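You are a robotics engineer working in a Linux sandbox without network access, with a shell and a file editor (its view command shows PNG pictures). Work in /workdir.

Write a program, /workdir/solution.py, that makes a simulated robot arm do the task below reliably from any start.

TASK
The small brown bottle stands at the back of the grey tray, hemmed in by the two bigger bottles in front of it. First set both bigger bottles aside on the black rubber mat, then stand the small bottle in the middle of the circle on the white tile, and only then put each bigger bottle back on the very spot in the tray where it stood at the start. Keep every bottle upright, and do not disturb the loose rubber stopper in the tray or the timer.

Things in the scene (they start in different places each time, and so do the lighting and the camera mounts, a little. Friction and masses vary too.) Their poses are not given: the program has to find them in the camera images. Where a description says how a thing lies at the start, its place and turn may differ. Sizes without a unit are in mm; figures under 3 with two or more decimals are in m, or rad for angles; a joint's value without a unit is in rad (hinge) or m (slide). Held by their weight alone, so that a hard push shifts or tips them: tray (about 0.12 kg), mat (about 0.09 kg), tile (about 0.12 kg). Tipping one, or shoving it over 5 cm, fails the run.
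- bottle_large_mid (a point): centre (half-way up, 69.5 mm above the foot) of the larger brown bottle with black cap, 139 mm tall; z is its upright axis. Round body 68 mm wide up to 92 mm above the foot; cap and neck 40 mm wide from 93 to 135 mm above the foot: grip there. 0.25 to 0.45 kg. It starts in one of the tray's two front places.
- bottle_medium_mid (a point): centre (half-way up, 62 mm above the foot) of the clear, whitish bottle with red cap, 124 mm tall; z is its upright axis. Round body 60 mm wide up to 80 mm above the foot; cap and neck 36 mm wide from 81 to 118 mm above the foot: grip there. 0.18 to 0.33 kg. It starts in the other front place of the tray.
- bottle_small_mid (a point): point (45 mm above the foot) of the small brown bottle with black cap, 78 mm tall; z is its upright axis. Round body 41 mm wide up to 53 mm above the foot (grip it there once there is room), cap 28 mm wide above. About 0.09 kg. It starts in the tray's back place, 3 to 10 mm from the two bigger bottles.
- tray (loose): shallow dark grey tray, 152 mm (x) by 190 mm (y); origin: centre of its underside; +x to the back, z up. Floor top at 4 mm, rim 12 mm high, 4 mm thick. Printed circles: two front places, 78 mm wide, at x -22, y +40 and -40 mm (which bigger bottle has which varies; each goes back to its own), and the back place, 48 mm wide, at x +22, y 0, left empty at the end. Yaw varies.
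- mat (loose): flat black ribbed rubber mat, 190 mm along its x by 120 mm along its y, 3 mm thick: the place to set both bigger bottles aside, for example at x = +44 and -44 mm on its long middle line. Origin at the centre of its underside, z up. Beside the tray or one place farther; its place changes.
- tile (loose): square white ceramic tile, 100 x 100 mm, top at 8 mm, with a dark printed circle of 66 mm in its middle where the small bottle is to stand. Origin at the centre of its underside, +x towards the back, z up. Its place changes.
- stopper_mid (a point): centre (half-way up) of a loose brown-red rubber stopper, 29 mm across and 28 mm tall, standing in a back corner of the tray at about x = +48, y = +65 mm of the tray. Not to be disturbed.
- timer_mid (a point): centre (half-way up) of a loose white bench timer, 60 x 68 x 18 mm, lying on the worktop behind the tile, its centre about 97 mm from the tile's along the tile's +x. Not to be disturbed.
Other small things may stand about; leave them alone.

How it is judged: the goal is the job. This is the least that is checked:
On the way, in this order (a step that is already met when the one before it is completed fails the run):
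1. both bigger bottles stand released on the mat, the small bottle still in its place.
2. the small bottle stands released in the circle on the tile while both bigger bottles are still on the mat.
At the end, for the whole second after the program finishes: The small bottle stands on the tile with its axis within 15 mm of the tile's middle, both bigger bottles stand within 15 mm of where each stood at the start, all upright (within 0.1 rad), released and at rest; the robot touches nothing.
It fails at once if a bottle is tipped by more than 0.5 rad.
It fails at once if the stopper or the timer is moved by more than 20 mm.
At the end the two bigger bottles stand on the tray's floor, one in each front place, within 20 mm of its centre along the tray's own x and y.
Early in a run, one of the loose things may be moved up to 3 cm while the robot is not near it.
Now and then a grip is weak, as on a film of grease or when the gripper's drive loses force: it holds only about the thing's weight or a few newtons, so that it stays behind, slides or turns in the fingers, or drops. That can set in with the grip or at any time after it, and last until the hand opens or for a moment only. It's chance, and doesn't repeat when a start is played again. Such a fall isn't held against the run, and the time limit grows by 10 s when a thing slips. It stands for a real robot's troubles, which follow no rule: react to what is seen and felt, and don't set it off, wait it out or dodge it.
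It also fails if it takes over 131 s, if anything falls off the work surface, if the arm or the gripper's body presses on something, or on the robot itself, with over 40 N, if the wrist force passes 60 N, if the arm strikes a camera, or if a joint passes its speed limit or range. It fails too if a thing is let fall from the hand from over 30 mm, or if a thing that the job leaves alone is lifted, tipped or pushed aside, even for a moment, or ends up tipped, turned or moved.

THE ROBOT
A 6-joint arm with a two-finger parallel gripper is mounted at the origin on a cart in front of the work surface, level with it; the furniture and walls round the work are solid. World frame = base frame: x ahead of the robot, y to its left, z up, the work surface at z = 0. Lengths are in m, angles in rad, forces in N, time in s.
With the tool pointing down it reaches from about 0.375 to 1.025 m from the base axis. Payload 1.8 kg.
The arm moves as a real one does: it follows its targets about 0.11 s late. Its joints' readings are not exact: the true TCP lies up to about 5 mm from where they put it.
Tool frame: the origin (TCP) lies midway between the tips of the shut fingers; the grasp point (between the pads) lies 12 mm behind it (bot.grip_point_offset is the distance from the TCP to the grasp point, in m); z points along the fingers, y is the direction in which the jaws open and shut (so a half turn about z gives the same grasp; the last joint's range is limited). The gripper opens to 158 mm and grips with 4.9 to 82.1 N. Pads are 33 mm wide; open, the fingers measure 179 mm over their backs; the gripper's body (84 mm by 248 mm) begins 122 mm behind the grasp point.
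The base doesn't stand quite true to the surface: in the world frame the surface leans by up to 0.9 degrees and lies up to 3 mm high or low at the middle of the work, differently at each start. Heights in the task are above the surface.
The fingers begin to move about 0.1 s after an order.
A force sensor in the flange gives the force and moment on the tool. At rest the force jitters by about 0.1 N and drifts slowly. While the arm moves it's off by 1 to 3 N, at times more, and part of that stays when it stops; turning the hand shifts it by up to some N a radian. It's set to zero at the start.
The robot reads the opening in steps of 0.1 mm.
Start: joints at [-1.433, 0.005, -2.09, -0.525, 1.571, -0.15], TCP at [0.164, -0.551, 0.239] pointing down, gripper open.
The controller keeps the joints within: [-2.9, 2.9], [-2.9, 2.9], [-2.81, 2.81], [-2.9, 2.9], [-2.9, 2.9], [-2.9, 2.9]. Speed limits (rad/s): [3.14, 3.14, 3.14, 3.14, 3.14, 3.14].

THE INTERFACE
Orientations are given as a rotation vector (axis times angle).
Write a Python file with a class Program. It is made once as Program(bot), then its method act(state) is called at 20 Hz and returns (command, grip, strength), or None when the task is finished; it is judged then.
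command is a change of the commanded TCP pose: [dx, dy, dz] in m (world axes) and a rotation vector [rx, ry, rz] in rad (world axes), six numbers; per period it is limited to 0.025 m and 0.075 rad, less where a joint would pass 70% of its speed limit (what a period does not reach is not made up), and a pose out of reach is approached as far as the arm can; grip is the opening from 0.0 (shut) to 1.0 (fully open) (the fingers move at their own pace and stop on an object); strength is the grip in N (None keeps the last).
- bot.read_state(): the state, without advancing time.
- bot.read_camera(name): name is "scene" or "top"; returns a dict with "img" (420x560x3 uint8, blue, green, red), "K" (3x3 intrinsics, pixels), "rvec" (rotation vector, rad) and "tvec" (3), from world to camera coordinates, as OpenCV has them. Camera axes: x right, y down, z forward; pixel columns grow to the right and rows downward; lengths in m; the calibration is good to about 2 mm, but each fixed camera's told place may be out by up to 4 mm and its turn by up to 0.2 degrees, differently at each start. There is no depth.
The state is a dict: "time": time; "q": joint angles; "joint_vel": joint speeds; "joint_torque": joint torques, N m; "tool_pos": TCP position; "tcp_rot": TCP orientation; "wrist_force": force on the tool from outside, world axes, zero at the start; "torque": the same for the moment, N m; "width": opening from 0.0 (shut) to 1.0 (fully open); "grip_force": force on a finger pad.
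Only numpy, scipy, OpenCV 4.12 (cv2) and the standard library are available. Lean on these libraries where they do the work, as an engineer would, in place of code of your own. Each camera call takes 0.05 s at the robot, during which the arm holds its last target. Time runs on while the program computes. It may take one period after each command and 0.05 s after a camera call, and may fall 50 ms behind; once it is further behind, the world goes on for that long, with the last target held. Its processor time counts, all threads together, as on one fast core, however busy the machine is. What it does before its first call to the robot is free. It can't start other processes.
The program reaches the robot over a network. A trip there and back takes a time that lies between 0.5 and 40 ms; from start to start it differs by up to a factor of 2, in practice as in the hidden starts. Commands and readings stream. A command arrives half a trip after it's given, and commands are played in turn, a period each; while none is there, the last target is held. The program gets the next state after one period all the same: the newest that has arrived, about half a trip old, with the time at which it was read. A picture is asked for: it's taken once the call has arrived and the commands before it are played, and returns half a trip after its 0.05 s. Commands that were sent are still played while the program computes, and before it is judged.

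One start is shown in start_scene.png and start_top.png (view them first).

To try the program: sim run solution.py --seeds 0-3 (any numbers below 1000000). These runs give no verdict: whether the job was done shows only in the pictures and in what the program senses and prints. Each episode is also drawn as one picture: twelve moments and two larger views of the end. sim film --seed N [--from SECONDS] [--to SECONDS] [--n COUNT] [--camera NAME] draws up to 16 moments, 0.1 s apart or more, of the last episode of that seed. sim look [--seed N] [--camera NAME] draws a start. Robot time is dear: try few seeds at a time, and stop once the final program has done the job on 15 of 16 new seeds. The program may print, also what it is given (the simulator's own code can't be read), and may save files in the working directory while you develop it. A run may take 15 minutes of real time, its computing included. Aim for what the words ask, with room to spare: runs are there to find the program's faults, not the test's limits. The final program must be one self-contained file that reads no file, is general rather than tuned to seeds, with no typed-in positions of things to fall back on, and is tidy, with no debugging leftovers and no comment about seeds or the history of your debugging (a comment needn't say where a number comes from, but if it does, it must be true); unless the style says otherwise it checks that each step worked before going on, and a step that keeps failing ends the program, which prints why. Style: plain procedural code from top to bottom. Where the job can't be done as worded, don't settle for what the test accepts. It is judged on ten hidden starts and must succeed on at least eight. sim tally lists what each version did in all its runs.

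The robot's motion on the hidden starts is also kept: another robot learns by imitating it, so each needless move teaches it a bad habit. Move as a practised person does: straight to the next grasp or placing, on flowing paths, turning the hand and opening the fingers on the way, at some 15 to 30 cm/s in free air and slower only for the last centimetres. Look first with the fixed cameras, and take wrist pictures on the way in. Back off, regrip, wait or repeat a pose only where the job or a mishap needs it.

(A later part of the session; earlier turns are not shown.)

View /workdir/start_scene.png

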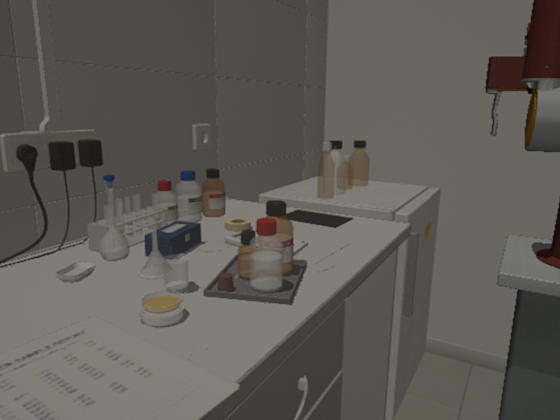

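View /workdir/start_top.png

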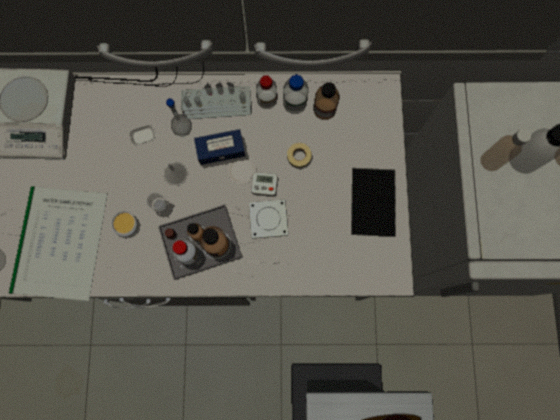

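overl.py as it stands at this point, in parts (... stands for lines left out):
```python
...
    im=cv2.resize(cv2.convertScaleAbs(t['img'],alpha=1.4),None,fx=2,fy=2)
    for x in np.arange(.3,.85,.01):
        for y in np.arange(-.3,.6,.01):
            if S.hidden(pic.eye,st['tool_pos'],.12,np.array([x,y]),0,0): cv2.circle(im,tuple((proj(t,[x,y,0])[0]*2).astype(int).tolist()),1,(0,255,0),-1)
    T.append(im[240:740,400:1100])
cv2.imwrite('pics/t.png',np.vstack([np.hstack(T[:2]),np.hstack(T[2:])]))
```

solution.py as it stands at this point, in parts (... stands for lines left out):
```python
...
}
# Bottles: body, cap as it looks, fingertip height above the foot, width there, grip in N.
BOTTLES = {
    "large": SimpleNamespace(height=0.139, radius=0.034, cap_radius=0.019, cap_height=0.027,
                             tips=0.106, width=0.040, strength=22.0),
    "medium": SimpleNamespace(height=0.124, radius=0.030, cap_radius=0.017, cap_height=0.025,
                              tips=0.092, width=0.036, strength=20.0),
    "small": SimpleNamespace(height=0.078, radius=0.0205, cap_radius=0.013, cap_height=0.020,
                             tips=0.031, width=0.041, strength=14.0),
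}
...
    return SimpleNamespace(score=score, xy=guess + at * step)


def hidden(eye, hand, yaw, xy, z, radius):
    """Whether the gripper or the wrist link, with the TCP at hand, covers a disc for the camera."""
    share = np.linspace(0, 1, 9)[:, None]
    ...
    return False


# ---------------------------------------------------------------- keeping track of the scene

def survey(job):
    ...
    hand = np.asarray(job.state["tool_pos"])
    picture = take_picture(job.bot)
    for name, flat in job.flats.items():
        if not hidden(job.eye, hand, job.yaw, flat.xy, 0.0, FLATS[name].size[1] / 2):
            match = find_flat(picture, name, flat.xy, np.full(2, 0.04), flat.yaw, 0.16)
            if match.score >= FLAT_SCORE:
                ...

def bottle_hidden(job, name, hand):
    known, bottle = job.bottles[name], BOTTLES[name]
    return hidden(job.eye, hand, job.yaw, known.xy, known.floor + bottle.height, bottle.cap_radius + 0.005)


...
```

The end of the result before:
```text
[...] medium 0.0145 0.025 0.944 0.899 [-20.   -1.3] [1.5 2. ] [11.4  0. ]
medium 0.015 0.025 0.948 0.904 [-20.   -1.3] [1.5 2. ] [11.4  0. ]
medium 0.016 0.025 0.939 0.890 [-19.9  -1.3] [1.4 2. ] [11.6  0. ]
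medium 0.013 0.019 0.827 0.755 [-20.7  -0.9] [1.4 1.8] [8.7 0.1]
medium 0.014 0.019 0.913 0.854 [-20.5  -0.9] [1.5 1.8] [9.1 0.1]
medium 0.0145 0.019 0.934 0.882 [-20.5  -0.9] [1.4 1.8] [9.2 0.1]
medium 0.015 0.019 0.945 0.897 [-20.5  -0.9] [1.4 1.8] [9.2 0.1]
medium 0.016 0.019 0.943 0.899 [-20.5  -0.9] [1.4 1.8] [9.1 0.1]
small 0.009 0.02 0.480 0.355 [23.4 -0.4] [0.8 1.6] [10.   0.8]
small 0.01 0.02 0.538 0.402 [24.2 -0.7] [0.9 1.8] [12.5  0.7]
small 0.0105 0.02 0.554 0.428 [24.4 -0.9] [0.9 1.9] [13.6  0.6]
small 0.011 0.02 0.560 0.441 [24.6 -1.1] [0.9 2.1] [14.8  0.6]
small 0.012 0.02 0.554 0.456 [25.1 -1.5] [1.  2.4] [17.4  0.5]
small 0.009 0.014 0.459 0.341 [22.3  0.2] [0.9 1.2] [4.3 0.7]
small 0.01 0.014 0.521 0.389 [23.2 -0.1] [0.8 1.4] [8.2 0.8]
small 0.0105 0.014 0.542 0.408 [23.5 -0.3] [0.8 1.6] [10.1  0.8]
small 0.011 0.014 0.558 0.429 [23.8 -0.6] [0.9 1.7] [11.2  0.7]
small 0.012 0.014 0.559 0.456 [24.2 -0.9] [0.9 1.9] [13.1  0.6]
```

```bash
cd /workdir; python3 - <<'E'
s=open('solution.py').read()
s=s.replace("cap_radius=0.019, cap_height=0.027","cap_radius=0.017, cap_height=0.022").replace("cap_radius=0.017, cap_height=0.025","cap_radius=0.0155, cap_height=0.020").replace("cap_radius=0.013, cap_height=0.020","cap_radius=0.011, cap_height=0.015")
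a=s.index("def hidden(");b=s.index("# ---------------------------------------------------------------- keeping")
s=s[:a]+'''def hidden(job, hand, xy, z, radius):
    """Whether the arm, with its TCP at hand, covers a disc for the camera."""
    share = np.linspace(0, 1, 9)[:, None]
    jaws = turn(job.yaw)
    arm = turn(np.arctan2(hand[1], hand[0]) - np.arcsin(0.02 / np.linalg.norm(hand[:2])))
    body = (2 * share - 1) * 0.10 * jaws[:, 0]
    bracket = share * 0.06 * jaws[:, 1]
    link = -share * 0.20 * arm[:, 0]
    housing = link[-1] - share * 0.13 * arm[:, 1]
    for points, height, half_width in ((body, 0.135, 0.040), (body, 0.235, 0.040), (bracket, 0.16, 0.020),
                                       (link, 0.33, 0.040), (housing, 0.33, 0.050)):
        scale = (job.eye[2] - z) / (job.eye[2] - hand[2] - height)
        shadow = job.eye[:2] + (hand[:2] + points - job.eye[:2]) * scale
        if np.linalg.norm(shadow - xy, axis=1).min() < half_width * scale + radius:
            return True
    return False


'''+s[b:]
s=s.replace("hidden(job.eye, hand, job.yaw, ","hidden(job, hand, ").replace("bottle.cap_radius + 0.005","bottle.cap_radius + 0.008")
open('solution.py','w').write(s)
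E
sed -i "s/S.hidden(pic.eye,st\['tool_pos'\],.12,/S.hidden(S.SimpleNamespace(eye=pic.eye,yaw=.12),st['tool_pos'],/" overl.py; python3 overl.py
cat > devtail.py <<'E'

import pickle, copy
_P, _look, _print = Program, look, print
LOG = dict(st=[], pics=[], looks=[], job=None)
def print(*a): _print('%.2f' % LOG['job'].state['time'], *a)
def snap(job): return {n: v.xy.copy() for n, v in {**job.flats, **job.bottles}.items()}
def look(job):
    a = snap(job); un = [n for n, v in job.bottles.items() if not v.seen]
    _look(job)
    b = snap(job)
    LOG['looks'].append((job.state, job.yaw, a, b))
    ch = ['%s%s' % (n, np.round((b[n]-a[n])*1000).astype(int)) for n in a if np.linalg.norm(b[n]-a[n]) > .003 or (n in un and job.bottles[n].seen)]
    if ch: print('look', *ch)
class _Bot:
    def __init__(s, b): s.b = b
    def read_state(s): return s.b.read_state()
    def read_camera(s, n):
        c = s.b.read_camera(n); LOG['pics'].append((LOG['job'].state['time'], n, c)); return c
class Program(_P):
    def __init__(s, bot):
        super().__init__(_Bot(bot)); LOG['job'] = s.job
    def act(s, st):
        o = super().act(st); j = s.job
        LOG['st'].append((st, j.target.copy(), j.yaw, j.opening))
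        if o is None or len(LOG['st']) % 100 == 0:
            LOG['id'] = k = int(abs(LOG['pics'][0][2]['tvec'][0])*1e7) % 100000
            if o is None:
                print('log', k, 'jaw', np.round(np.array(j.jaw_errors)*1000, 1), 'final', {n: np.round((v.xy-(j.flats['tile'].xy if n == 'small' else to_world(j.flats['tray'], v.home)))*1000, 1).tolist() for n, v in j.bottles.items()})
            with open(f'logs/{k}.pkl', 'wb') as f: pickle.dump({q: v for q, v in LOG.items() if q != 'job' and (o is None or q != 'pics')}, f)
        return o
E
mkdir -p logs; cat > dev.sh <<'E'
cat solution.py devtail.py $2 > dev.py; sim run dev.py --seeds $1
E
cat > show.py <<'E'
import pickle,sys,numpy as np
from scipy.spatial.transform import Rotation as Rot
np.set_printoptions(precision=1,suppress=True,linewidth=200)
L=pickle.load(open(f'logs/{sys.argv[1]}.pkl','rb'));a,b=map(float,sys.argv[2:4]);k=int(sys.argv[4]) if len(sys.argv)>4 else 1
for st,p,y,o in L['st'][::k]:
    if a<=st['time']<=b: print('%.2f'%st['time'],'cmd',*['%.1f'%v for v in p*1000],'e',*['%.1f'%v for v in (st['tool_pos']-p)*1000],'F',*['%.1f'%v for v in st['wrist_force']],'o %.0f w %.1f g %.1f'%(o*1000,st['width']*158,st['grip_force']))
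E
sh dev.sh 0
```

View /workdir/pics/t.png

```text
seed 0: ran (34.48 s, 0.07 s of it while the program computed)
  peaks (forces smoothed over 0.04 s; joint_speed as a share of its limit): {'wrist_N': 22.86, 'joint_speed': 0.23}
  printed:
    3.37 look mat[  3 -17]
    8.25 look medium[4 3]
    14.62 look large[2 2]
    20.93 look small[1 3]
    26.42 look large[-2 -2]
    33.08 look medium[-1 -2]
    33.08 done
    33.08 log 71807 jaw [-4.2 -6.7 -7.4 -3.9 -4.6] final {'medium': [1.2, -2.3], 'large': [-0.4, -2.4], 'small': [4.0, 3.1]}
seed 0 drawn, picture: /workdir/pics/film_14_0.png
1 run
```

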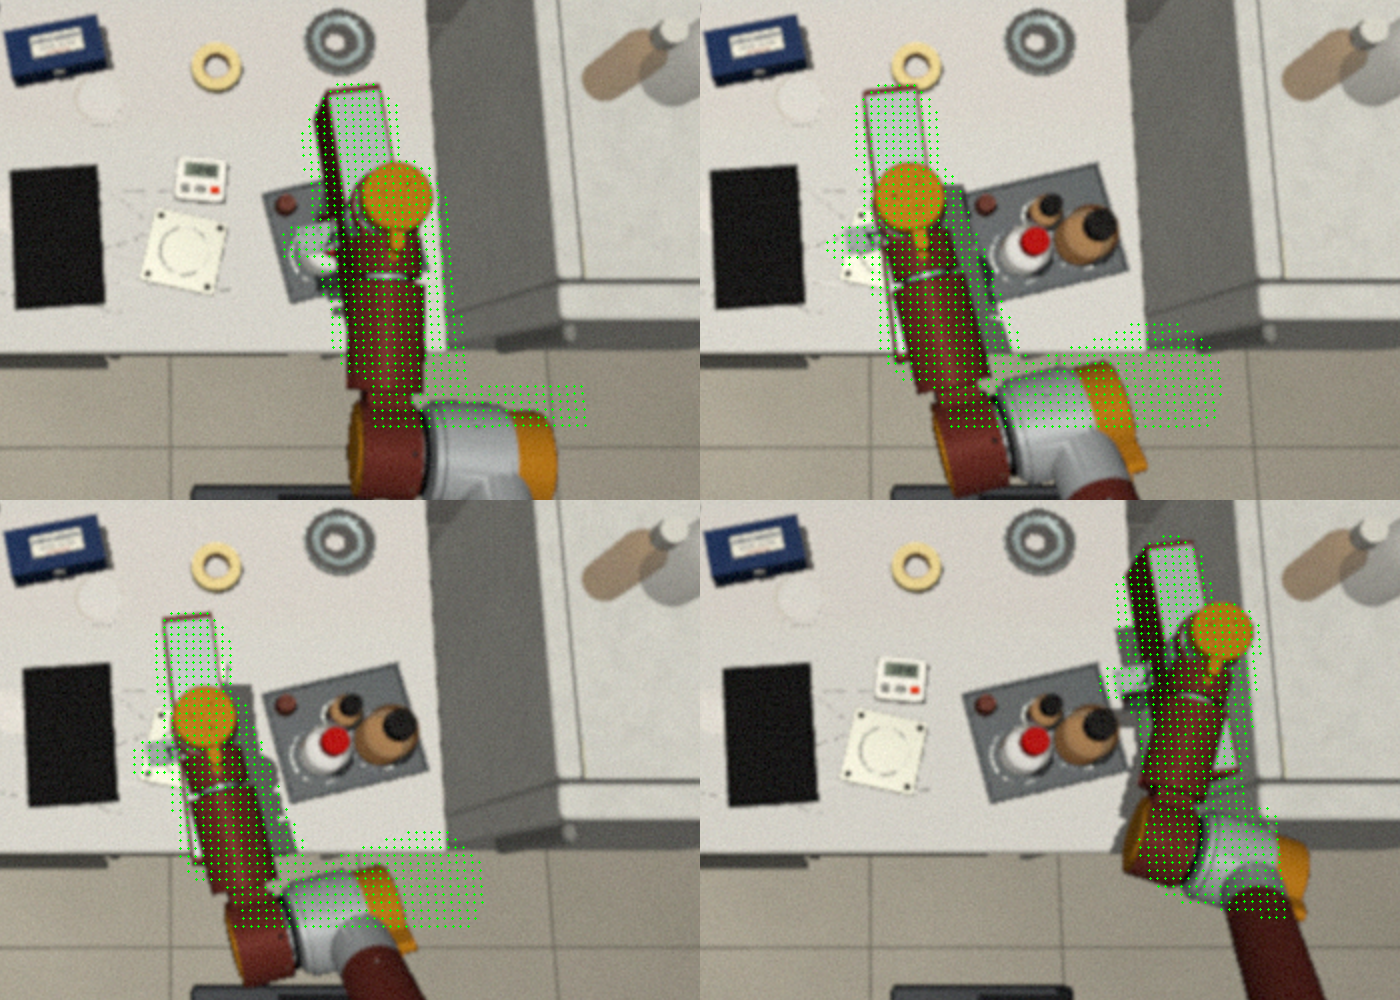

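View /workdir/pics/film_14_0.png

```bash
cd /workdir; python3 show.py 71807 2.2 9; echo; python3 show.py 71807 13.5 20
```

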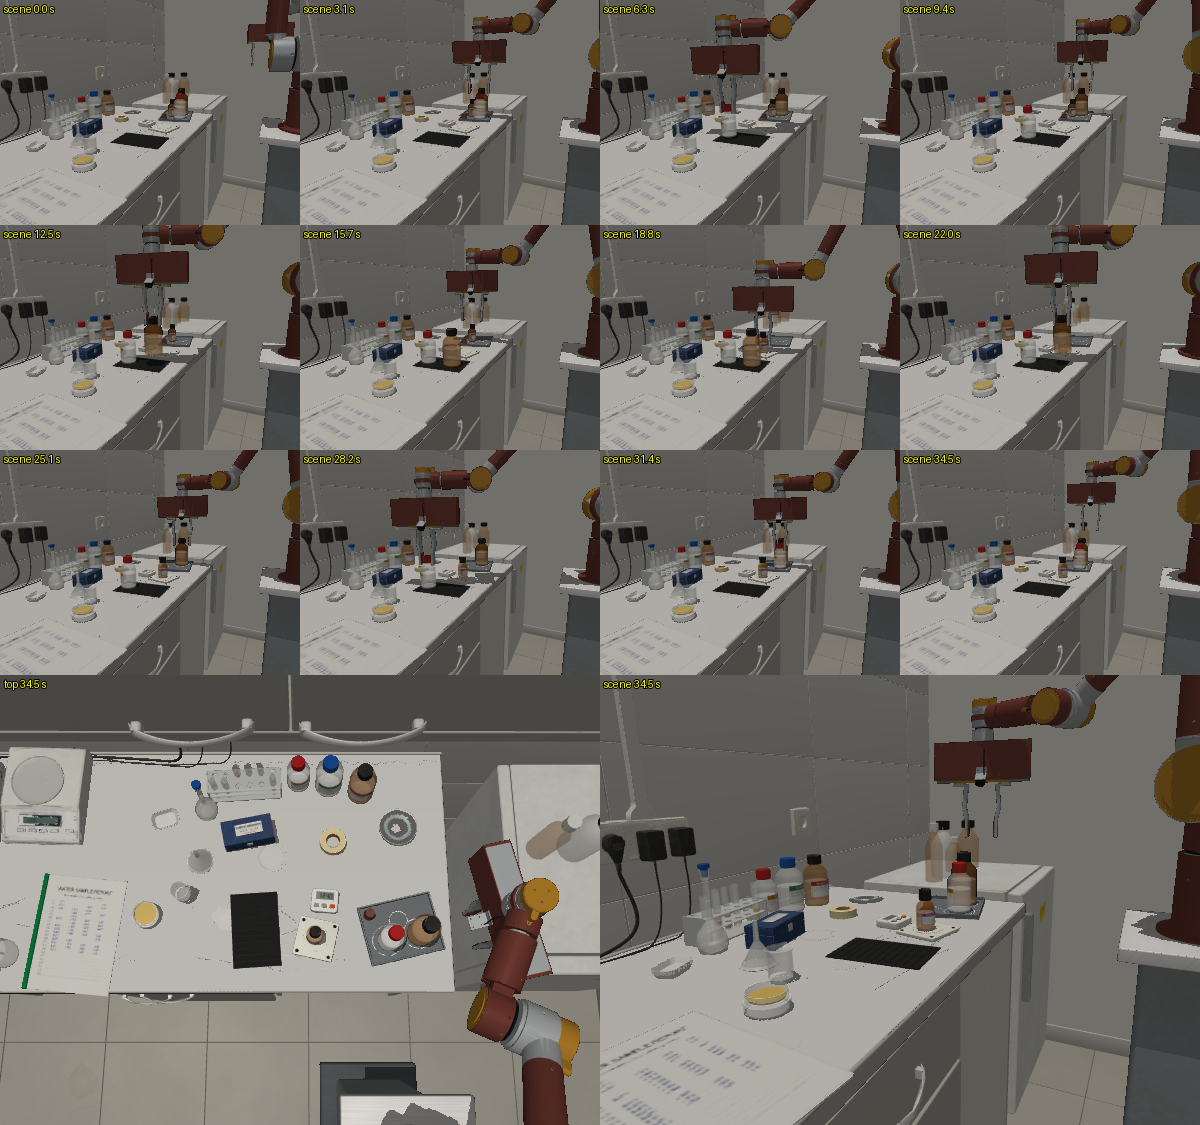

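```text
2.22 cmd 458.8 -84.4 172.0 e -29.3 -39.7 -4.4 F -3.4 -2.4 -2.2 o 80 w 80.0 g 0.0
2.27 cmd 466.1 -71.4 172.0 e -32.3 -45.7 -4.5 F -2.2 -3.0 -1.4 o 80 w 80.0 g 0.0
2.32 cmd 473.3 -58.3 172.0 e -32.9 -46.8 -4.3 F -0.7 1.9 -0.7 o 80 w 80.0 g 0.0
2.37 cmd 480.6 -45.3 172.0 e -33.4 -49.0 -4.0 F -1.2 -1.3 -2.2 o 80 w 80.0 g 0.0
2.42 cmd 487.8 -32.2 172.0 e -33.3 -49.3 -4.0 F 0.2 0.4 -1.6 o 80 w 80.0 g 0.0
2.47 cmd 495.0 -19.1 172.0 e -33.4 -49.4 -4.0 F -0.1 0.9 -1.5 o 80 w 80.0 g 0.0
2.52 cmd 501.9 -6.7 172.0 e -33.1 -49.3 -4.1 F -0.6 -0.2 -1.8 o 80 w 80.0 g 0.0
2.57 cmd 508.1 4.5 172.0 e -32.1 -47.4 -4.2 F 0.3 0.2 -1.2 o 80 w 80.0 g 0.0
2.62 cmd 513.4 14.0 171.1 e -30.2 -44.1 -3.2 F -0.1 0.7 -1.8 o 80 w 80.0 g 0.0
2.67 cmd 517.6 21.6 168.4 e -27.3 -39.0 -0.6 F 0.1 1.1 -2.0 o 80 w 80.0 g 0.0
2.72 cmd 520.6 27.1 163.7 e -23.7 -32.7 4.1 F 0.2 2.7 -2.6 o 80 w 80.0 g 0.0
2.77 cmd 522.6 30.6 156.8 e -19.5 -25.6 10.7 F 1.0 2.8 -2.1 o 80 w 80.0 g 0.0
2.82 cmd 523.6 32.4 148.2 e -14.9 -18.5 18.2 F 0.9 1.8 -0.1 o 80 w 80.0 g 0.0
2.87 cmd 524.0 33.1 138.7 e -10.8 -12.0 25.0 F 0.6 0.9 0.1 o 80 w 80.0 g 0.0
2.92 cmd 524.0 33.1 129.2 e -7.6 -6.9 29.6 F 1.2 2.1 -0.3 o 80 w 80.0 g 0.0
2.97 cmd 524.0 33.1 119.8 e -5.2 -3.5 32.5 F -0.3 2.2 -1.5 o 80 w 80.0 g 0.0
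3.02 cmd 524.0 33.1 111.2 e -2.0 -2.1 34.4 F 0.8 -0.2 0.2 o 80 w 80.0 g 0.0
3.07 cmd 524.0 33.1 104.3 e -0.6 -1.6 32.9 F 1.0 0.6 0.0 o 80 w 80.0 g 0.0
3.12 cmd 524.0 33.1 99.6 e -1.1 -1.1 27.6 F 0.6 0.8 -2.0 o 80 w 80.0 g 0.0
3.17 cmd 524.0 33.1 96.9 e -2.2 -1.2 20.2 F -0.2 0.7 -3.1 o 80 w 80.0 g 0.0
3.22 cmd 524.0 33.1 96.0 e -2.8 -1.2 12.6 F -0.1 -0.0 -1.9 o 80 w 80.0 g 0.0
3.27 cmd 524.0 33.1 96.0 e -3.3 -1.1 5.9 F 0.1 0.5 -2.2 o 80 w 80.0 g 0.0
3.32 cmd 524.0 33.1 96.0 e -3.4 -1.1 1.4 F -0.1 -0.1 -3.0 o 0 w 80.0 g 0.0
3.37 cmd 524.0 33.1 96.0 e -3.1 -1.1 -0.9 F -0.7 -0.6 -2.9 o 0 w 80.0 g 0.0
3.50 cmd 524.0 33.1 96.0 e -0.3 -1.1 -0.0 F 0.0 1.2 -1.1 o 0 w 73.6 g 0.0
3.55 cmd 524.0 33.1 96.0 e -0.3 -0.7 -0.0 F -0.3 1.0 -1.7 o 0 w 61.5 g 0.0
3.60 cmd 524.0 33.1 96.0 e -0.5 -0.6 -0.2 F -0.7 0.7 -2.4 o 0 w 47.5 g 0.0
3.65 cmd 524.0 33.1 96.0 e -0.4 -0.5 -0.1 F 0.0 0.7 -2.4 o 0 w 36.0 g 19.8
3.70 cmd 524.0 33.1 97.0 e -0.5 -0.2 -1.2 F -0.2 0.9 -2.5 o 0 w 36.0 g 19.7
3.75 cmd 524.0 33.1 99.6 e -0.5 -0.2 -3.8 F -0.3 0.7 -3.6 o 0 w 36.0 g 19.8
3.80 cmd 524.0 33.1 104.4 e -0.4 -0.2 -8.7 F -0.4 0.2 -2.0 o 0 w 36.0 g 19.8
3.85 cmd 524.0 33.1 111.4 e -0.4 -0.1 -15.6 F -0.8 0.3 -1.8 o 0 w 36.0 g 19.8
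3.90 cmd 524.0 33.1 120.0 e -0.7 0.0 -24.2 F 1.6 0.4 -4.3 o 0 w 36.0 g 19.8
3.95 cmd 523.9 33.9 128.6 e -3.3 -1.1 -32.1 F 0.1 -0.2 -5.9 o 0 w 36.0 g 19.8
4.00 cmd 523.9 36.3 135.6 e -6.0 -2.8 -35.9 F -2.1 1.5 -7.2 o 0 w 36.0 g 19.8
4.05 cmd 523.8 40.7 140.4 e -6.0 -6.9 -33.8 F -0.8 1.4 -6.4 o 0 w 36.0 g 19.8
4.10 cmd 523.7 47.3 143.0 e -4.3 -13.9 -27.2 F -0.1 -1.8 -4.3 o 0 w 36.0 g 19.8
4.15 cmd 523.7 55.9 144.0 e -2.4 -21.1 -18.9 F 0.3 -0.6 -2.8 o 0 w 36.0 g 19.8
4.20 cmd 523.9 66.0 144.0 e -1.3 -28.2 -11.5 F 0.9 -1.0 -1.2 o 0 w 36.0 g 19.8
4.25 cmd 524.2 77.0 144.0 e -1.4 -34.6 -6.7 F 0.9 -1.8 -1.7 o 0 w 36.0 g 19.8
4.30 cmd 524.7 88.0 144.0 e -2.3 -38.6 -4.3 F 0.5 -1.6 -3.3 o 0 w 36.0 g 19.8
4.35 cmd 525.3 98.9 144.0 e -3.3 -40.5 -3.5 F 0.3 -1.6 -4.4 o 0 w 36.0 g 19.8
4.40 cmd 526.1 109.9 144.0 e -4.5 -41.4 -3.0 F -0.8 -0.0 -5.0 o 0 w 36.0 g 19.8
4.45 cmd 527.1 120.8 144.0 e -5.2 -41.7 -1.7 F -0.6 0.0 -4.5 o 0 w 36.0 g 19.8
4.50 cmd 528.3 131.7 144.0 e -5.0 -41.3 -0.6 F 0.3 0.5 -3.7 o 0 w 36.0 g 19.8
4.55 cmd 529.7 142.6 144.0 e -5.5 -41.6 -0.3 F 0.6 0.7 -4.2 o 0 w 36.0 g 19.8
4.60 cmd 531.2 153.5 144.0 e -6.5 -41.5 -0.5 F 0.4 0.7 -3.9 o 0 w 36.0 g 19.8
4.65 cmd 532.9 164.3 144.0 e -7.5 -41.3 -0.7 F 0.3 0.5 -4.4 o 0 w 36.0 g 19.8
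4.70 cmd 534.8 175.2 144.0 e -8.2 -41.3 -0.7 F -0.6 -0.2 -3.3 o 0 w 36.0 g 19.8
4.75 cmd 536.9 185.9 144.0 e -8.8 -41.2 -0.7 F -0.3 -0.9 -3.5 o 0 w 36.0 g 19.8
4.80 cmd 539.1 196.7 144.0 e -9.5 -41.0 -0.7 F -0.3 0.2 -4.3 o 0 w 36.0 g 19.8
4.85 cmd 541.5 207.4 144.0 e -10.1 -41.0 -0.7 F -0.0 -0.7 -4.6 o 0 w 36.0 g 19.8
4.90 cmd 544.1 218.1 144.0 e -10.8 -40.9 -0.8 F 0.1 -0.3 -3.8 o 0 w 36.0 g 19.8
4.95 cmd 546.8 228.7 144.0 e -11.5 -40.8 -0.9 F 0.4 0.2 -4.1 o 0 w 36.0 g 19.8
5.00 cmd 549.7 239.3 144.0 e -12.2 -40.6 -0.9 F -0.0 -0.2 -4.1 o 0 w 36.0 g 19.8
5.05 cmd 552.8 249.8 144.0 e -12.9 -40.5 -1.0 F -0.4 -0.0 -4.3 o 0 w 36.0 g 19.8
5.10 cmd 556.1 260.3 144.0 e -13.6 -40.4 -1.1 F -1.4 0.4 -4.6 o 0 w 36.0 g 19.8
5.15 cmd 559.5 270.8 144.0 e -14.2 -40.2 -1.2 F -2.2 -0.1 -4.2 o 0 w 36.0 g 19.8
5.20 cmd 563.1 281.1 144.0 e -14.9 -40.0 -1.2 F -0.1 -0.2 -5.1 o 0 w 36.0 g 19.8
5.25 cmd 566.9 291.5 144.0 e -15.6 -39.8 -1.3 F -0.7 -1.8 -3.6 o 0 w 36.0 g 19.8
5.30 cmd 570.8 301.7 144.0 e -16.3 -39.6 -1.4 F 0.8 0.5 -4.8 o 0 w 36.0 g 19.8
5.35 cmd 574.9 311.9 144.0 e -17.0 -39.4 -1.5 F 0.1 0.3 -2.7 o 0 w 36.0 g 19.8
5.40 cmd 579.2 322.0 144.0 e -17.6 -39.2 -1.6 F -0.9 0.6 -5.3 o 0 w 36.0 g 19.8
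5.45 cmd 583.6 332.1 144.0 e -18.3 -39.0 -1.8 F -0.7 0.8 -3.5 o 0 w 36.0 g 19.8
5.50 cmd 588.2 342.1 144.0 e -18.9 -38.8 -1.9 F -0.9 0.0 -4.2 o 0 w 36.0 g 19.8
5.55 cmd 592.5 351.2 144.0 e -19.2 -37.8 -2.0 F -0.2 1.3 -2.4 o 0 w 36.0 g 19.8
5.60 cmd 596.3 358.9 144.0 e -18.7 -35.4 -2.1 F -0.5 0.9 -3.4 o 0 w 36.0 g 19.8
5.65 cmd 599.3 364.8 143.2 e -17.3 -31.3 -1.5 F -0.8 0.3 -3.2 o 0 w 36.0 g 19.8
5.70 cmd 601.3 368.7 141.0 e -15.0 -25.5 0.6 F 0.4 0.8 -3.9 o 0 w 36.0 g 19.8
5.75 cmd 602.4 370.8 137.0 e -12.0 -18.8 4.5 F 0.5 1.2 -3.6 o 0 w 36.0 g 19.8
5.80 cmd 602.8 371.6 131.2 e -8.6 -12.1 10.0 F 0.2 1.7 -3.5 o 0 w 36.0 g 19.8
5.85 cmd 602.8 371.6 124.0 e -5.5 -6.3 16.4 F 0.7 1.8 -3.2 o 0 w 36.0 g 19.8
5.90 cmd 602.8 371.6 116.8 e -3.6 -2.7 21.3 F 0.4 0.8 -1.1 o 0 w 36.0 g 19.8
5.95 cmd 602.8 371.6 111.0 e -3.5 -1.4 22.2 F 1.1 1.3 -1.9 o 0 w 36.0 g 19.8
6.00 cmd 602.8 371.6 107.0 e -3.3 -1.1 19.5 F -0.1 1.0 -4.4 o 0 w 36.0 g 19.8
6.05 cmd 602.8 371.6 104.8 e -1.6 -0.5 15.7 F 0.1 1.0 -4.4 o 0 w 36.0 g 19.8
6.10 cmd 602.8 371.6 103.5 e -0.1 -0.3 11.7 F 0.8 1.1 -3.2 o 0 w 36.0 g 19.8
6.15 cmd 602.8 371.6 102.3 e 0.0 -0.0 7.8 F 1.1 1.2 -3.5 o 0 w 36.0 g 19.8
6.20 cmd 602.8 371.6 101.0 e -1.1 -0.1 4.3 F 0.2 0.6 -4.9 o 0 w 36.0 g 19.8
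6.25 cmd 602.8 371.6 99.8 e -1.7 -0.5 2.7 F -1.1 0.5 -5.4 o 0 w 36.0 g 19.8
6.30 cmd 602.8 371.6 98.5 e -1.0 -0.5 3.1 F -0.6 0.3 -4.5 o 0 w 36.0 g 19.8
6.35 cmd 602.8 371.6 97.3 e 0.0 0.1 4.5 F 0.4 0.7 -3.1 o 0 w 36.0 g 19.8
6.40 cmd 602.8 371.6 96.0 e 0.7 0.7 5.4 F 0.2 0.5 -3.0 o 0 w 36.0 g 19.8
6.45 cmd 602.8 371.6 94.8 e 0.7 0.7 5.6 F -0.1 1.0 -3.2 o 0 w 36.0 g 19.8
6.50 cmd 602.8 371.6 93.5 e 0.4 0.3 5.2 F -0.5 0.2 -3.5 o 0 w 36.0 g 19.8
6.55 cmd 602.8 371.6 92.3 e -0.0 0.1 4.7 F -2.7 -1.2 -0.1 o 0 w 36.0 g 19.7
6.60 cmd 602.8 371.6 91.0 e 0.7 0.7 6.0 F -0.2 -0.2 -1.7 o 0 w 36.0 g 19.8
6.65 cmd 602.8 371.6 96.9 e 1.2 1.7 0.0 F -5.7 -0.3 8.2 o 0 w 36.0 g 20.1
6.70 cmd 602.8 371.6 96.9 e 1.5 2.0 -0.0 F -10.0 -2.7 17.3 o 66 w 36.1 g 20.4
6.75 cmd 602.8 371.6 96.9 e 1.7 2.4 0.0 F -11.8 -3.3 20.2 o 66 w 36.1 g 20.6
6.80 cmd 602.8 371.6 96.9 e 1.7 2.2 -0.0 F -12.1 -3.6 19.0 o 66 w 36.1 g 20.5
6.85 cmd 602.8 371.6 96.9 e 2.0 1.8 -0.1 F -1.1 1.0 2.3 o 66 w 37.3 g 0.4
6.90 cmd 602.8 371.6 97.8 e 1.3 0.9 -3.1 F 0.1 1.8 0.1 o 66 w 46.2 g 0.0
6.95 cmd 602.8 371.6 100.4 e 0.1 -0.5 -6.8 F -1.6 -1.7 -3.2 o 66 w 58.0 g 0.0
7.00 cmd 602.8 371.6 105.1 e 0.9 0.9 -10.1 F 0.7 1.3 -1.5 o 66 w 63.2 g 0.0
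7.05 cmd 602.8 371.6 111.9 e 0.6 0.9 -16.3 F 0.3 0.7 -0.3 o 66 w 65.0 g 0.0
7.10 cmd 602.8 371.6 120.4 e -1.2 -0.6 -25.4 F 0.2 1.1 -2.4 o 66 w 65.7 g 0.0
7.15 cmd 602.8 371.6 129.7 e -3.4 -1.8 -33.7 F 0.1 -0.3 -3.4 o 66 w 65.9 g 0.0
7.20 cmd 602.7 370.9 139.1 e -4.7 -1.1 -38.6 F -0.8 1.0 -4.3 o 66 w 66.0 g 0.0
7.25 cmd 602.4 368.8 148.5 e -4.0 1.3 -40.1 F -1.1 0.4 -4.8 o 66 w 66.0 g 0.0
7.30 cmd 601.8 365.0 157.0 e -1.6 5.3 -38.2 F 0.5 -0.4 -2.6 o 66 w 66.0 g 0.0
7.35 cmd 600.9 358.9 163.8 e 0.4 11.9 -34.2 F 1.8 0.5 -0.5 o 66 w 66.0 g 0.0
7.40 cmd 599.7 350.6 168.5 e 1.2 20.4 -28.9 F 0.4 1.0 -0.5 o 66 w 66.0 g 0.0
7.45 cmd 598.2 340.2 171.1 e 1.4 30.1 -22.3 F -0.2 2.7 -1.7 o 66 w 66.0 g 0.0
7.50 cmd 596.3 327.9 172.0 e 2.4 39.1 -14.8 F -1.0 2.3 -1.4 o 66 w 66.0 g 0.0
7.55 cmd 594.3 314.2 172.0 e 5.5 47.3 -6.4 F 0.9 3.3 -1.0 o 66 w 66.0 g 0.0
7.60 cmd 592.2 299.9 172.0 e 8.5 53.7 0.5 F 1.2 1.9 0.4 o 84 w 66.0 g 0.0
7.65 cmd 590.1 285.6 172.0 e 9.6 57.7 3.9 F 0.4 1.6 1.0 o 84 w 66.0 g 0.0
7.70 cmd 588.0 271.2 172.0 e 8.6 59.1 3.6 F 0.1 2.3 -1.4 o 84 w 66.0 g 0.0
7.75 cmd 585.9 256.9 172.0 e 6.7 58.6 1.8 F -0.7 0.8 -1.5 o 84 w 67.1 g 0.0
7.80 cmd 583.7 242.6 172.0 e 5.4 58.1 0.4 F -0.2 0.8 -2.5 o 84 w 75.8 g 0.0
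7.85 cmd 581.6 228.3 172.0 e 5.4 58.2 0.3 F 0.7 0.8 -1.9 o 84 w 81.1 g 0.0
7.90 cmd 579.5 213.9 172.0 e 6.0 58.3 0.9 F 0.1 1.9 -0.9 o 84 w 82.9 g 0.0
7.95 cmd 577.4 199.6 172.0 e 6.5 58.3 1.3 F -0.5 1.3 -0.6 o 84 w 83.6 g 0.0
8.00 cmd 575.3 185.3 172.0 e 6.6 58.2 1.4 F -0.8 0.7 -1.3 o 84 w 83.9 g 0.0
8.05 cmd 573.2 170.9 172.0 e 6.6 58.2 1.4 F -0.3 1.3 -2.5 o 84 w 83.9 g 0.0
8.10 cmd 571.1 156.6 172.0 e 6.7 58.1 1.4 F 0.3 1.0 -1.4 o 84 w 83.9 g 0.0
8.15 cmd 568.9 142.3 172.0 e 6.8 58.1 1.5 F -0.7 -0.1 -1.8 o 84 w 84.1 g 0.0
8.20 cmd 566.8 127.9 172.0 e 7.0 58.1 1.7 F -0.9 1.2 -1.0 o 84 w 84.1 g 0.0
8.25 cmd 563.6 113.4 172.0 e 8.3 58.4 1.7 F 0.1 -0.0 -1.4 o 84 w 84.1 g 0.0
8.38 cmd 560.6 98.9 172.0 e 6.5 36.7 1.8 F -1.5 -5.5 -1.1 o 84 w 84.1 g 0.0
8.43 cmd 557.8 84.4 172.0 e 8.8 48.1 1.9 F 0.8 1.4 -1.6 o 84 w 84.1 g 0.0
8.48 cmd 555.2 70.0 172.0 e 9.7 57.0 1.9 F -0.1 6.7 -0.5 o 84 w 84.1 g 0.0
8.53 cmd 552.8 55.5 172.0 e 10.1 56.7 1.6 F 0.8 1.6 -2.2 o 84 w 84.1 g 0.0
8.58 cmd 550.4 41.2 172.0 e 9.7 57.2 1.2 F 0.5 -0.0 -3.0 o 84 w 84.1 g 0.0
8.63 cmd 548.1 26.8 172.0 e 9.0 58.5 1.1 F -0.4 1.0 -2.7 o 84 w 84.1 g 0.0
8.68 cmd 545.8 12.4 172.0 e 9.0 57.9 1.2 F -0.3 0.1 -2.7 o 84 w 84.1 g 0.0
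8.73 cmd 543.7 -1.2 172.0 e 8.9 56.9 1.4 F 1.5 0.7 -1.3 o 84 w 84.1 g 0.0
8.78 cmd 541.8 -13.5 172.0 e 8.5 55.2 1.5 F 1.3 1.1 -1.3 o 84 w 84.1 g 0.0
8.83 cmd 540.2 -24.0 172.0 e 7.9 51.0 1.6 F -0.4 0.5 -2.1 o 84 w 84.1 g 0.0
8.88 cmd 538.9 -32.3 171.1 e 7.1 45.1 2.5 F -0.3 0.0 -2.2 o 84 w 84.1 g 0.0
8.93 cmd 538.0 -38.4 168.7 e 6.0 38.0 4.9 F -2.1 -0.3 -1.6 o 84 w 84.1 g 0.0
8.98 cmd 537.4 -42.2 164.2 e 4.9 29.9 9.4 F -0.9 -0.7 -0.7 o 84 w 84.1 g 0.0

13.52 cmd 500.1 365.6 116.7 e 1.7 1.5 -4.2 F 0.4 2.8 -0.4 o 70 w 67.0 g 0.0
13.57 cmd 500.1 365.6 121.6 e 1.8 0.8 -9.0 F -0.1 0.0 -0.4 o 70 w 68.9 g 0.0
13.62 cmd 500.1 365.6 128.7 e 0.2 -0.1 -17.4 F 0.3 0.5 -3.4 o 70 w 69.6 g 0.0
13.67 cmd 500.1 365.6 137.6 e -1.8 -0.9 -26.2 F 0.0 1.1 -3.4 o 70 w 69.9 g 0.0
13.72 cmd 500.1 365.6 147.4 e -3.0 -1.6 -33.5 F 0.2 1.2 -3.7 o 70 w 69.9 g 0.0
13.77 cmd 500.3 364.9 156.3 e -4.0 -1.6 -37.6 F -0.7 -0.1 -3.6 o 70 w 70.1 g 0.0
13.82 cmd 500.7 362.8 163.4 e -4.3 0.8 -37.0 F -0.9 -0.4 -3.9 o 70 w 70.1 g 0.0
13.87 cmd 501.5 358.9 168.3 e -4.2 5.2 -32.2 F -1.4 1.0 -2.2 o 70 w 70.1 g 0.0
13.92 cmd 502.7 352.8 171.0 e -4.4 11.8 -24.6 F -0.6 -0.7 -1.7 o 70 w 70.1 g 0.0
13.97 cmd 504.3 344.4 172.0 e -5.6 20.5 -16.2 F -0.3 0.8 0.6 o 70 w 70.1 g 0.0
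14.02 cmd 506.4 333.8 172.0 e -8.0 30.7 -8.8 F -1.0 2.5 -0.3 o 70 w 70.1 g 0.0
14.07 cmd 508.9 321.4 172.0 e -10.1 39.5 -4.0 F -1.4 2.9 0.0 o 70 w 70.1 g 0.0
14.12 cmd 511.6 307.6 172.0 e -10.4 46.8 -0.8 F -0.6 2.0 -1.3 o 85 w 70.1 g 0.0
14.17 cmd 514.5 293.1 172.0 e -9.4 52.6 1.9 F 0.5 2.7 1.2 o 85 w 70.1 g 0.0
14.22 cmd 517.4 278.6 172.0 e -9.7 55.7 2.3 F 0.4 1.5 -0.2 o 85 w 70.1 g 0.0
14.27 cmd 520.3 264.1 172.0 e -10.9 56.9 1.1 F -0.8 0.2 -2.1 o 85 w 71.2 g 0.0
14.32 cmd 523.1 249.6 172.0 e -11.9 57.0 0.1 F -0.6 0.9 -1.5 o 85 w 79.0 g 0.0
14.37 cmd 526.0 235.1 172.0 e -12.2 56.9 -0.2 F -0.5 0.7 -1.8 o 85 w 82.9 g 0.0
14.42 cmd 528.9 220.6 172.0 e -12.5 56.8 -0.3 F 0.2 0.9 -1.7 o 85 w 84.2 g 0.0
14.47 cmd 531.8 206.1 172.0 e -12.7 56.6 -0.4 F 0.5 0.9 -0.7 o 85 w 84.8 g 0.0
14.52 cmd 534.7 191.6 172.0 e -13.0 56.5 -0.7 F 0.0 1.4 -1.6 o 85 w 84.9 g 0.0
14.57 cmd 537.5 177.1 172.0 e -13.0 56.4 -0.7 F 0.1 -0.0 -1.2 o 85 w 84.9 g 0.0
14.62 cmd 540.1 162.5 172.0 e -12.5 56.6 -0.5 F -0.5 0.3 -1.9 o 85 w 85.0 g 0.0
14.75 cmd 542.8 147.9 172.0 e -7.6 34.6 -0.4 F 1.1 -6.3 -2.1 o 85 w 85.0 g 0.0
14.80 cmd 545.5 133.4 172.0 e -9.5 46.0 -0.3 F 0.4 1.1 -1.5 o 85 w 85.0 g 0.0
14.85 cmd 548.2 118.9 172.0 e -11.6 55.7 -0.2 F -2.3 7.3 -2.2 o 85 w 85.0 g 0.0
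14.90 cmd 551.0 104.3 172.0 e -11.4 55.8 -0.2 F -0.8 -0.3 -2.2 o 85 w 85.0 g 0.0
14.95 cmd 553.8 89.8 172.0 e -11.5 56.5 -0.3 F -0.3 -0.4 -1.8 o 85 w 85.0 g 0.0
15.00 cmd 556.7 75.3 172.0 e -12.1 58.1 -0.4 F -1.1 1.9 -2.7 o 85 w 85.0 g 0.0
15.05 cmd 559.5 60.8 172.0 e -11.9 57.6 -0.3 F -0.5 -0.4 -0.5 o 85 w 85.0 g 0.0
15.10 cmd 562.2 47.0 171.0 e -11.6 56.6 0.6 F -0.2 1.3 -1.2 o 85 w 85.0 g 0.0
15.15 cmd 564.7 34.5 168.3 e -11.5 54.9 3.4 F -0.7 1.6 -1.9 o 85 w 85.0 g 0.0
15.20 cmd 566.7 24.0 163.4 e -11.5 50.8 8.3 F 0.2 -0.3 -1.7 o 85 w 85.0 g 0.0
15.25 cmd 568.4 15.6 156.4 e -11.0 44.9 15.3 F -0.3 0.2 -1.3 o 85 w 85.0 g 0.0
15.30 cmd 569.6 9.5 147.5 e -9.4 38.0 23.3 F -0.6 -0.2 -0.6 o 85 w 85.0 g 0.0
15.35 cmd 570.4 5.5 137.7 e -7.5 29.8 30.4 F 0.0 -1.2 -1.2 o 85 w 85.0 g 0.0
15.40 cmd 570.8 3.5 128.0 e -4.8 21.6 35.8 F -0.6 -0.9 -1.0 o 85 w 85.0 g 0.0
15.45 cmd 570.9 2.8 118.2 e -1.0 14.1 40.3 F 1.4 0.5 0.7 o 85 w 85.0 g 0.0
15.50 cmd 570.9 2.8 108.4 e 1.4 7.9 42.5 F 1.2 -1.6 0.7 o 85 w 85.0 g 0.0
15.55 cmd 570.9 2.8 98.6 e 1.7 4.3 42.1 F 0.2 -1.5 -1.7 o 85 w 85.0 g 0.0
15.60 cmd 570.9 2.8 88.8 e 1.1 2.4 41.1 F 0.0 -0.9 -1.4 o 85 w 85.0 g 0.0
15.65 cmd 570.9 2.8 79.0 e 1.0 1.8 40.7 F 0.3 -1.1 -2.1 o 85 w 85.0 g 0.0
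15.70 cmd 570.9 2.8 69.3 e 1.3 1.6 40.8 F -0.1 0.7 -0.7 o 85 w 85.0 g 0.0
15.75 cmd 570.9 2.8 59.5 e 1.6 1.6 40.9 F 0.8 0.1 -1.6 o 85 w 85.0 g 0.0
15.80 cmd 570.9 2.8 50.6 e 1.9 1.5 40.0 F 0.2 0.8 -1.5 o 85 w 85.0 g 0.0
15.85 cmd 570.9 2.8 43.6 e 2.0 1.5 37.2 F -0.1 0.8 -1.5 o 85 w 85.0 g 0.0
15.90 cmd 570.9 2.8 38.7 e 2.1 1.5 32.3 F 0.6 0.7 -1.9 o 85 w 85.0 g 0.0
15.95 cmd 570.9 2.8 36.0 e 1.9 1.4 25.4 F -0.0 0.6 -1.9 o 85 w 85.0 g 0.0
16.00 cmd 570.9 2.8 35.0 e 1.4 1.5 17.6 F 0.1 0.3 -1.7 o 85 w 85.0 g 0.0
16.05 cmd 570.9 2.8 35.0 e 0.8 1.6 10.5 F -0.7 0.2 -2.9 o 85 w 85.0 g 0.0
16.10 cmd 570.9 2.8 35.0 e 0.6 1.6 5.7 F 0.2 0.4 -2.9 o 85 w 85.0 g 0.0
16.15 cmd 570.9 2.8 35.0 e 0.8 1.6 3.2 F 0.1 0.3 -3.2 o 0 w 85.0 g 0.0
16.20 cmd 570.9 2.8 35.0 e 1.2 1.6 2.2 F 0.3 0.2 -2.3 o 0 w 85.0 g 0.0
16.33 cmd 570.9 2.8 35.0 e 1.7 0.8 1.9 F -0.5 0.4 -0.8 o 0 w 78.5 g 0.0
16.38 cmd 570.9 2.8 35.0 e 1.3 0.5 1.5 F -0.5 0.4 -1.5 o 0 w 66.4 g 0.0
16.43 cmd 570.9 2.8 35.0 e 1.0 0.3 1.1 F -0.2 -0.0 -1.6 o 0 w 52.4 g 0.0
16.48 cmd 570.9 2.8 35.0 e 0.7 0.1 0.8 F 0.5 0.8 -0.3 o 0 w 40.8 g 14.0
16.53 cmd 570.9 2.8 36.0 e 0.8 0.1 -0.2 F -0.6 1.0 1.1 o 0 w 40.8 g 14.0
16.58 cmd 570.9 2.8 38.6 e 0.9 0.1 -2.8 F -0.5 1.2 1.8 o 0 w 40.8 g 14.0
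16.63 cmd 570.9 2.8 43.4 e 0.9 0.0 -7.6 F -0.7 1.2 2.1 o 0 w 40.8 g 14.0
16.68 cmd 570.9 2.8 50.4 e 0.9 -0.0 -14.6 F -0.7 1.6 1.7 o 0 w 40.8 g 14.0
16.73 cmd 570.9 2.8 59.0 e 0.7 -0.0 -23.2 F 1.9 1.8 -1.7 o 0 w 40.8 g 14.0
16.78 cmd 570.4 3.4 67.6 e -1.5 -1.1 -31.2 F -0.1 -0.2 -5.1 o 0 w 40.8 g 14.0
16.83 cmd 569.1 5.3 74.6 e -2.5 -2.7 -34.6 F -0.6 0.7 -4.9 o 0 w 40.8 g 14.0
16.88 cmd 566.7 8.8 79.4 e -0.6 -5.8 -32.4 F 1.2 0.2 -3.2 o 0 w 40.8 g 14.0
16.93 cmd 563.2 14.1 82.0 e 2.4 -11.2 -26.9 F 0.1 -0.4 -3.4 o 0 w 40.8 g 14.0
16.98 cmd 558.8 21.2 83.0 e 6.8 -18.3 -19.5 F 1.3 0.5 -1.7 o 0 w 40.8 g 14.0
17.03 cmd 553.9 29.7 83.0 e 11.4 -26.5 -12.1 F -0.3 -1.2 -0.3 o 0 w 40.8 g 14.0
17.08 cmd 548.8 39.0 83.0 e 16.1 -33.2 -6.2 F 0.4 -2.0 -0.7 o 0 w 40.8 g 14.0
17.13 cmd 544.2 48.6 83.0 e 19.6 -37.3 -1.7 F 1.6 -1.2 0.6 o 0 w 40.8 g 14.0
17.18 cmd 539.9 58.3 83.0 e 19.9 -39.3 -0.1 F 1.0 -0.2 -1.1 o 0 w 40.8 g 14.0
17.23 cmd 535.9 68.2 83.0 e 17.2 -39.7 -1.0 F 0.7 -0.9 -2.1 o 0 w 40.8 g 14.0
17.28 cmd 532.4 78.2 83.0 e 14.0 -39.5 -2.2 F -0.9 1.1 -3.1 o 0 w 40.8 g 14.0
17.33 cmd 529.3 88.3 83.0 e 11.4 -39.6 -3.0 F -0.2 0.5 -3.5 o 0 w 40.8 g 14.0
17.38 cmd 526.5 98.6 83.0 e 9.3 -40.1 -3.3 F 0.3 -0.6 -3.3 o 0 w 40.8 g 14.0
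17.43 cmd 524.2 108.9 83.0 e 7.3 -40.4 -3.6 F -0.6 -0.2 -3.6 o 0 w 40.8 g 14.0
17.48 cmd 522.3 119.4 83.0 e 5.4 -40.7 -3.7 F 0.1 0.6 -3.7 o 0 w 40.8 g 14.0
17.53 cmd 520.8 129.9 83.0 e 4.1 -41.1 -3.6 F -0.0 0.6 -4.4 o 0 w 40.8 g 14.0
17.58 cmd 519.8 140.5 83.0 e 2.7 -41.4 -3.5 F -0.4 0.6 -3.0 o 0 w 40.8 g 14.0
17.63 cmd 519.1 151.1 83.0 e 1.1 -41.7 -3.4 F 0.2 1.3 -3.5 o 0 w 40.8 g 14.0
17.68 cmd 518.9 161.7 83.0 e -0.7 -42.0 -3.4 F -0.4 1.2 -2.5 o 0 w 40.8 g 14.0
17.73 cmd 519.1 172.3 83.0 e -3.5 -42.3 -3.4 F -1.1 0.3 -2.7 o 0 w 40.8 g 14.0
17.78 cmd 519.6 182.9 83.0 e -6.0 -42.4 -3.2 F -1.6 0.2 -2.2 o 0 w 40.8 g 14.0
17.83 cmd 520.5 192.7 83.0 e -6.9 -41.6 -2.4 F -0.2 0.9 -2.8 o 0 w 40.8 g 14.0
17.88 cmd 521.5 201.0 83.0 e -6.8 -39.4 -1.5 F 0.5 0.4 -2.5 o 0 w 40.8 g 14.0
17.93 cmd 522.4 207.3 82.3 e -6.6 -34.9 -0.1 F 0.1 1.2 -1.1 o 0 w 40.8 g 14.0
17.98 cmd 523.1 211.5 80.4 e -6.5 -28.8 2.0 F -0.8 1.7 -1.9 o 0 w 40.8 g 14.0
18.03 cmd 523.5 213.7 76.9 e -6.1 -21.9 5.4 F -0.5 1.4 -1.8 o 0 w 40.8 g 14.0
18.08 cmd 523.6 214.5 71.8 e -5.2 -14.9 10.2 F -0.1 1.6 -2.2 o 0 w 40.8 g 14.0
18.13 cmd 523.6 214.5 65.5 e -3.7 -8.6 15.7 F -0.1 2.1 -1.6 o 0 w 40.8 g 14.0
18.18 cmd 523.6 214.5 59.2 e -3.1 -4.8 19.4 F -0.3 1.0 -2.0 o 0 w 40.8 g 14.0
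18.23 cmd 523.6 214.5 54.1 e -3.1 -2.6 19.8 F -0.7 0.2 -1.8 o 0 w 40.8 g 14.0
18.28 cmd 523.6 214.5 50.6 e -2.7 -1.7 17.8 F 0.3 0.5 -2.8 o 0 w 40.8 g 14.0
18.33 cmd 523.6 214.5 48.7 e -1.2 -1.2 14.3 F 0.6 0.4 -2.5 o 0 w 40.8 g 14.0
18.38 cmd 523.6 214.5 47.4 e 0.2 -1.1 10.5 F 1.6 1.0 -1.7 o 0 w 40.8 g 14.0
18.43 cmd 523.6 214.5 46.2 e 0.6 -1.0 7.2 F 0.2 0.4 -1.9 o 0 w 40.8 g 14.0
18.48 cmd 523.6 214.5 44.9 e -0.0 -1.0 4.7 F 0.1 0.2 -3.8 o 0 w 40.8 g 14.0
18.53 cmd 523.6 214.5 43.7 e -0.4 -1.1 3.7 F -0.3 0.4 -2.4 o 0 w 40.8 g 14.0
18.58 cmd 523.6 214.5 42.4 e 0.1 -1.0 3.9 F -0.1 0.4 -2.4 o 0 w 40.8 g 14.0
18.63 cmd 523.6 214.5 41.2 e 0.8 -0.8 4.5 F -0.1 1.0 -3.0 o 0 w 40.8 g 14.0
18.68 cmd 523.6 214.5 39.9 e 1.0 -0.7 4.8 F -0.6 1.0 -2.0 o 0 w 40.8 g 14.0
18.73 cmd 523.6 214.5 38.7 e 0.9 -0.7 4.8 F -0.3 0.6 -2.6 o 0 w 40.8 g 14.0
18.78 cmd 523.6 214.5 37.4 e 0.4 -0.4 4.7 F 0.1 1.3 -2.0 o 0 w 40.8 g 14.0
18.83 cmd 523.6 214.5 41.5 e 0.9 -0.1 0.0 F -2.5 0.4 3.9 o 0 w 40.8 g 14.0
18.88 cmd 523.6 214.5 41.5 e 2.4 0.3 0.0 F -2.2 -0.8 10.7 o 71 w 40.8 g 14.0
18.93 cmd 523.6 214.5 41.5 e 3.4 0.6 -0.0 F -3.0 -0.8 15.0 o 71 w 40.8 g 14.1
18.98 cmd 523.6 214.5 41.5 e 3.3 0.5 0.0 F -1.1 -0.6 9.8 o 71 w 40.8 g 14.0
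19.03 cmd 523.6 214.5 41.5 e 3.1 0.5 -0.1 F 1.7 0.5 0.8 o 71 w 41.9 g 0.0
19.08 cmd 523.6 214.5 41.5 e 0.9 -0.1 -2.1 F -0.9 0.3 -2.7 o 71 w 50.9 g 0.0
19.13 cmd 523.6 214.5 42.4 e -0.3 -0.3 -3.7 F -0.6 0.8 -2.6 o 71 w 62.8 g 0.0
19.18 cmd 523.6 214.5 45.0 e 0.4 0.0 -5.6 F -0.5 1.2 -1.1 o 71 w 68.1 g 0.0
19.23 cmd 523.6 214.5 49.7 e 0.3 -0.3 -10.0 F -0.1 1.3 -1.0 o 71 w 70.1 g 0.0
19.28 cmd 523.6 214.5 56.4 e -0.9 -0.5 -16.9 F -0.7 0.5 -3.1 o 71 w 70.6 g 0.0
19.33 cmd 523.6 214.5 64.8 e -1.7 -0.4 -24.1 F -0.9 0.4 -3.7 o 71 w 70.9 g 0.0
19.38 cmd 523.6 214.5 74.1 e -2.4 -0.8 -30.4 F 0.2 0.7 -3.2 o 71 w 70.9 g 0.0
19.43 cmd 523.6 214.5 83.5 e -3.7 -1.1 -35.1 F 0.1 0.9 -2.9 o 71 w 71.0 g 0.0
19.48 cmd 523.6 214.5 92.8 e -4.9 -1.2 -38.1 F -1.2 0.3 -3.5 o 71 w 71.0 g 0.0
19.53 cmd 523.5 215.2 102.1 e -4.9 -1.9 -39.1 F -0.0 0.6 -2.6 o 71 w 71.0 g 0.0
19.58 cmd 523.2 217.2 111.4 e -3.8 -3.8 -38.7 F 0.7 0.7 -2.5 o 71 w 71.0 g 0.0
19.63 cmd 522.7 221.0 120.7 e -2.6 -7.2 -38.2 F -0.4 1.8 -1.4 o 71 w 71.0 g 0.0
19.68 cmd 521.9 226.9 130.1 e -1.6 -13.1 -38.0 F 0.1 -0.2 -1.9 o 71 w 71.0 g 0.0
19.73 cmd 520.8 234.9 139.4 e -0.7 -20.1 -38.1 F -0.2 -0.1 -1.6 o 71 w 71.0 g 0.0
19.78 cmd 519.4 245.1 148.7 e 0.2 -27.8 -38.2 F 0.3 -0.9 -2.0 o 84 w 71.0 g 0.0
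19.83 cmd 517.7 257.1 157.1 e 1.3 -35.6 -37.4 F -0.3 -0.7 -2.5 o 84 w 71.0 g 0.0
19.88 cmd 515.8 270.4 163.8 e 2.3 -42.7 -34.9 F -0.4 -1.6 -2.2 o 84 w 71.0 g 0.0
19.93 cmd 513.9 284.4 168.5 e 3.2 -48.3 -30.3 F -0.5 -0.9 -2.0 o 84 w 72.2 g 0.0
19.98 cmd 512.0 298.3 171.1 e 4.0 -51.8 -23.7 F 0.4 -1.6 -1.1 o 84 w 79.2 g 0.0
```

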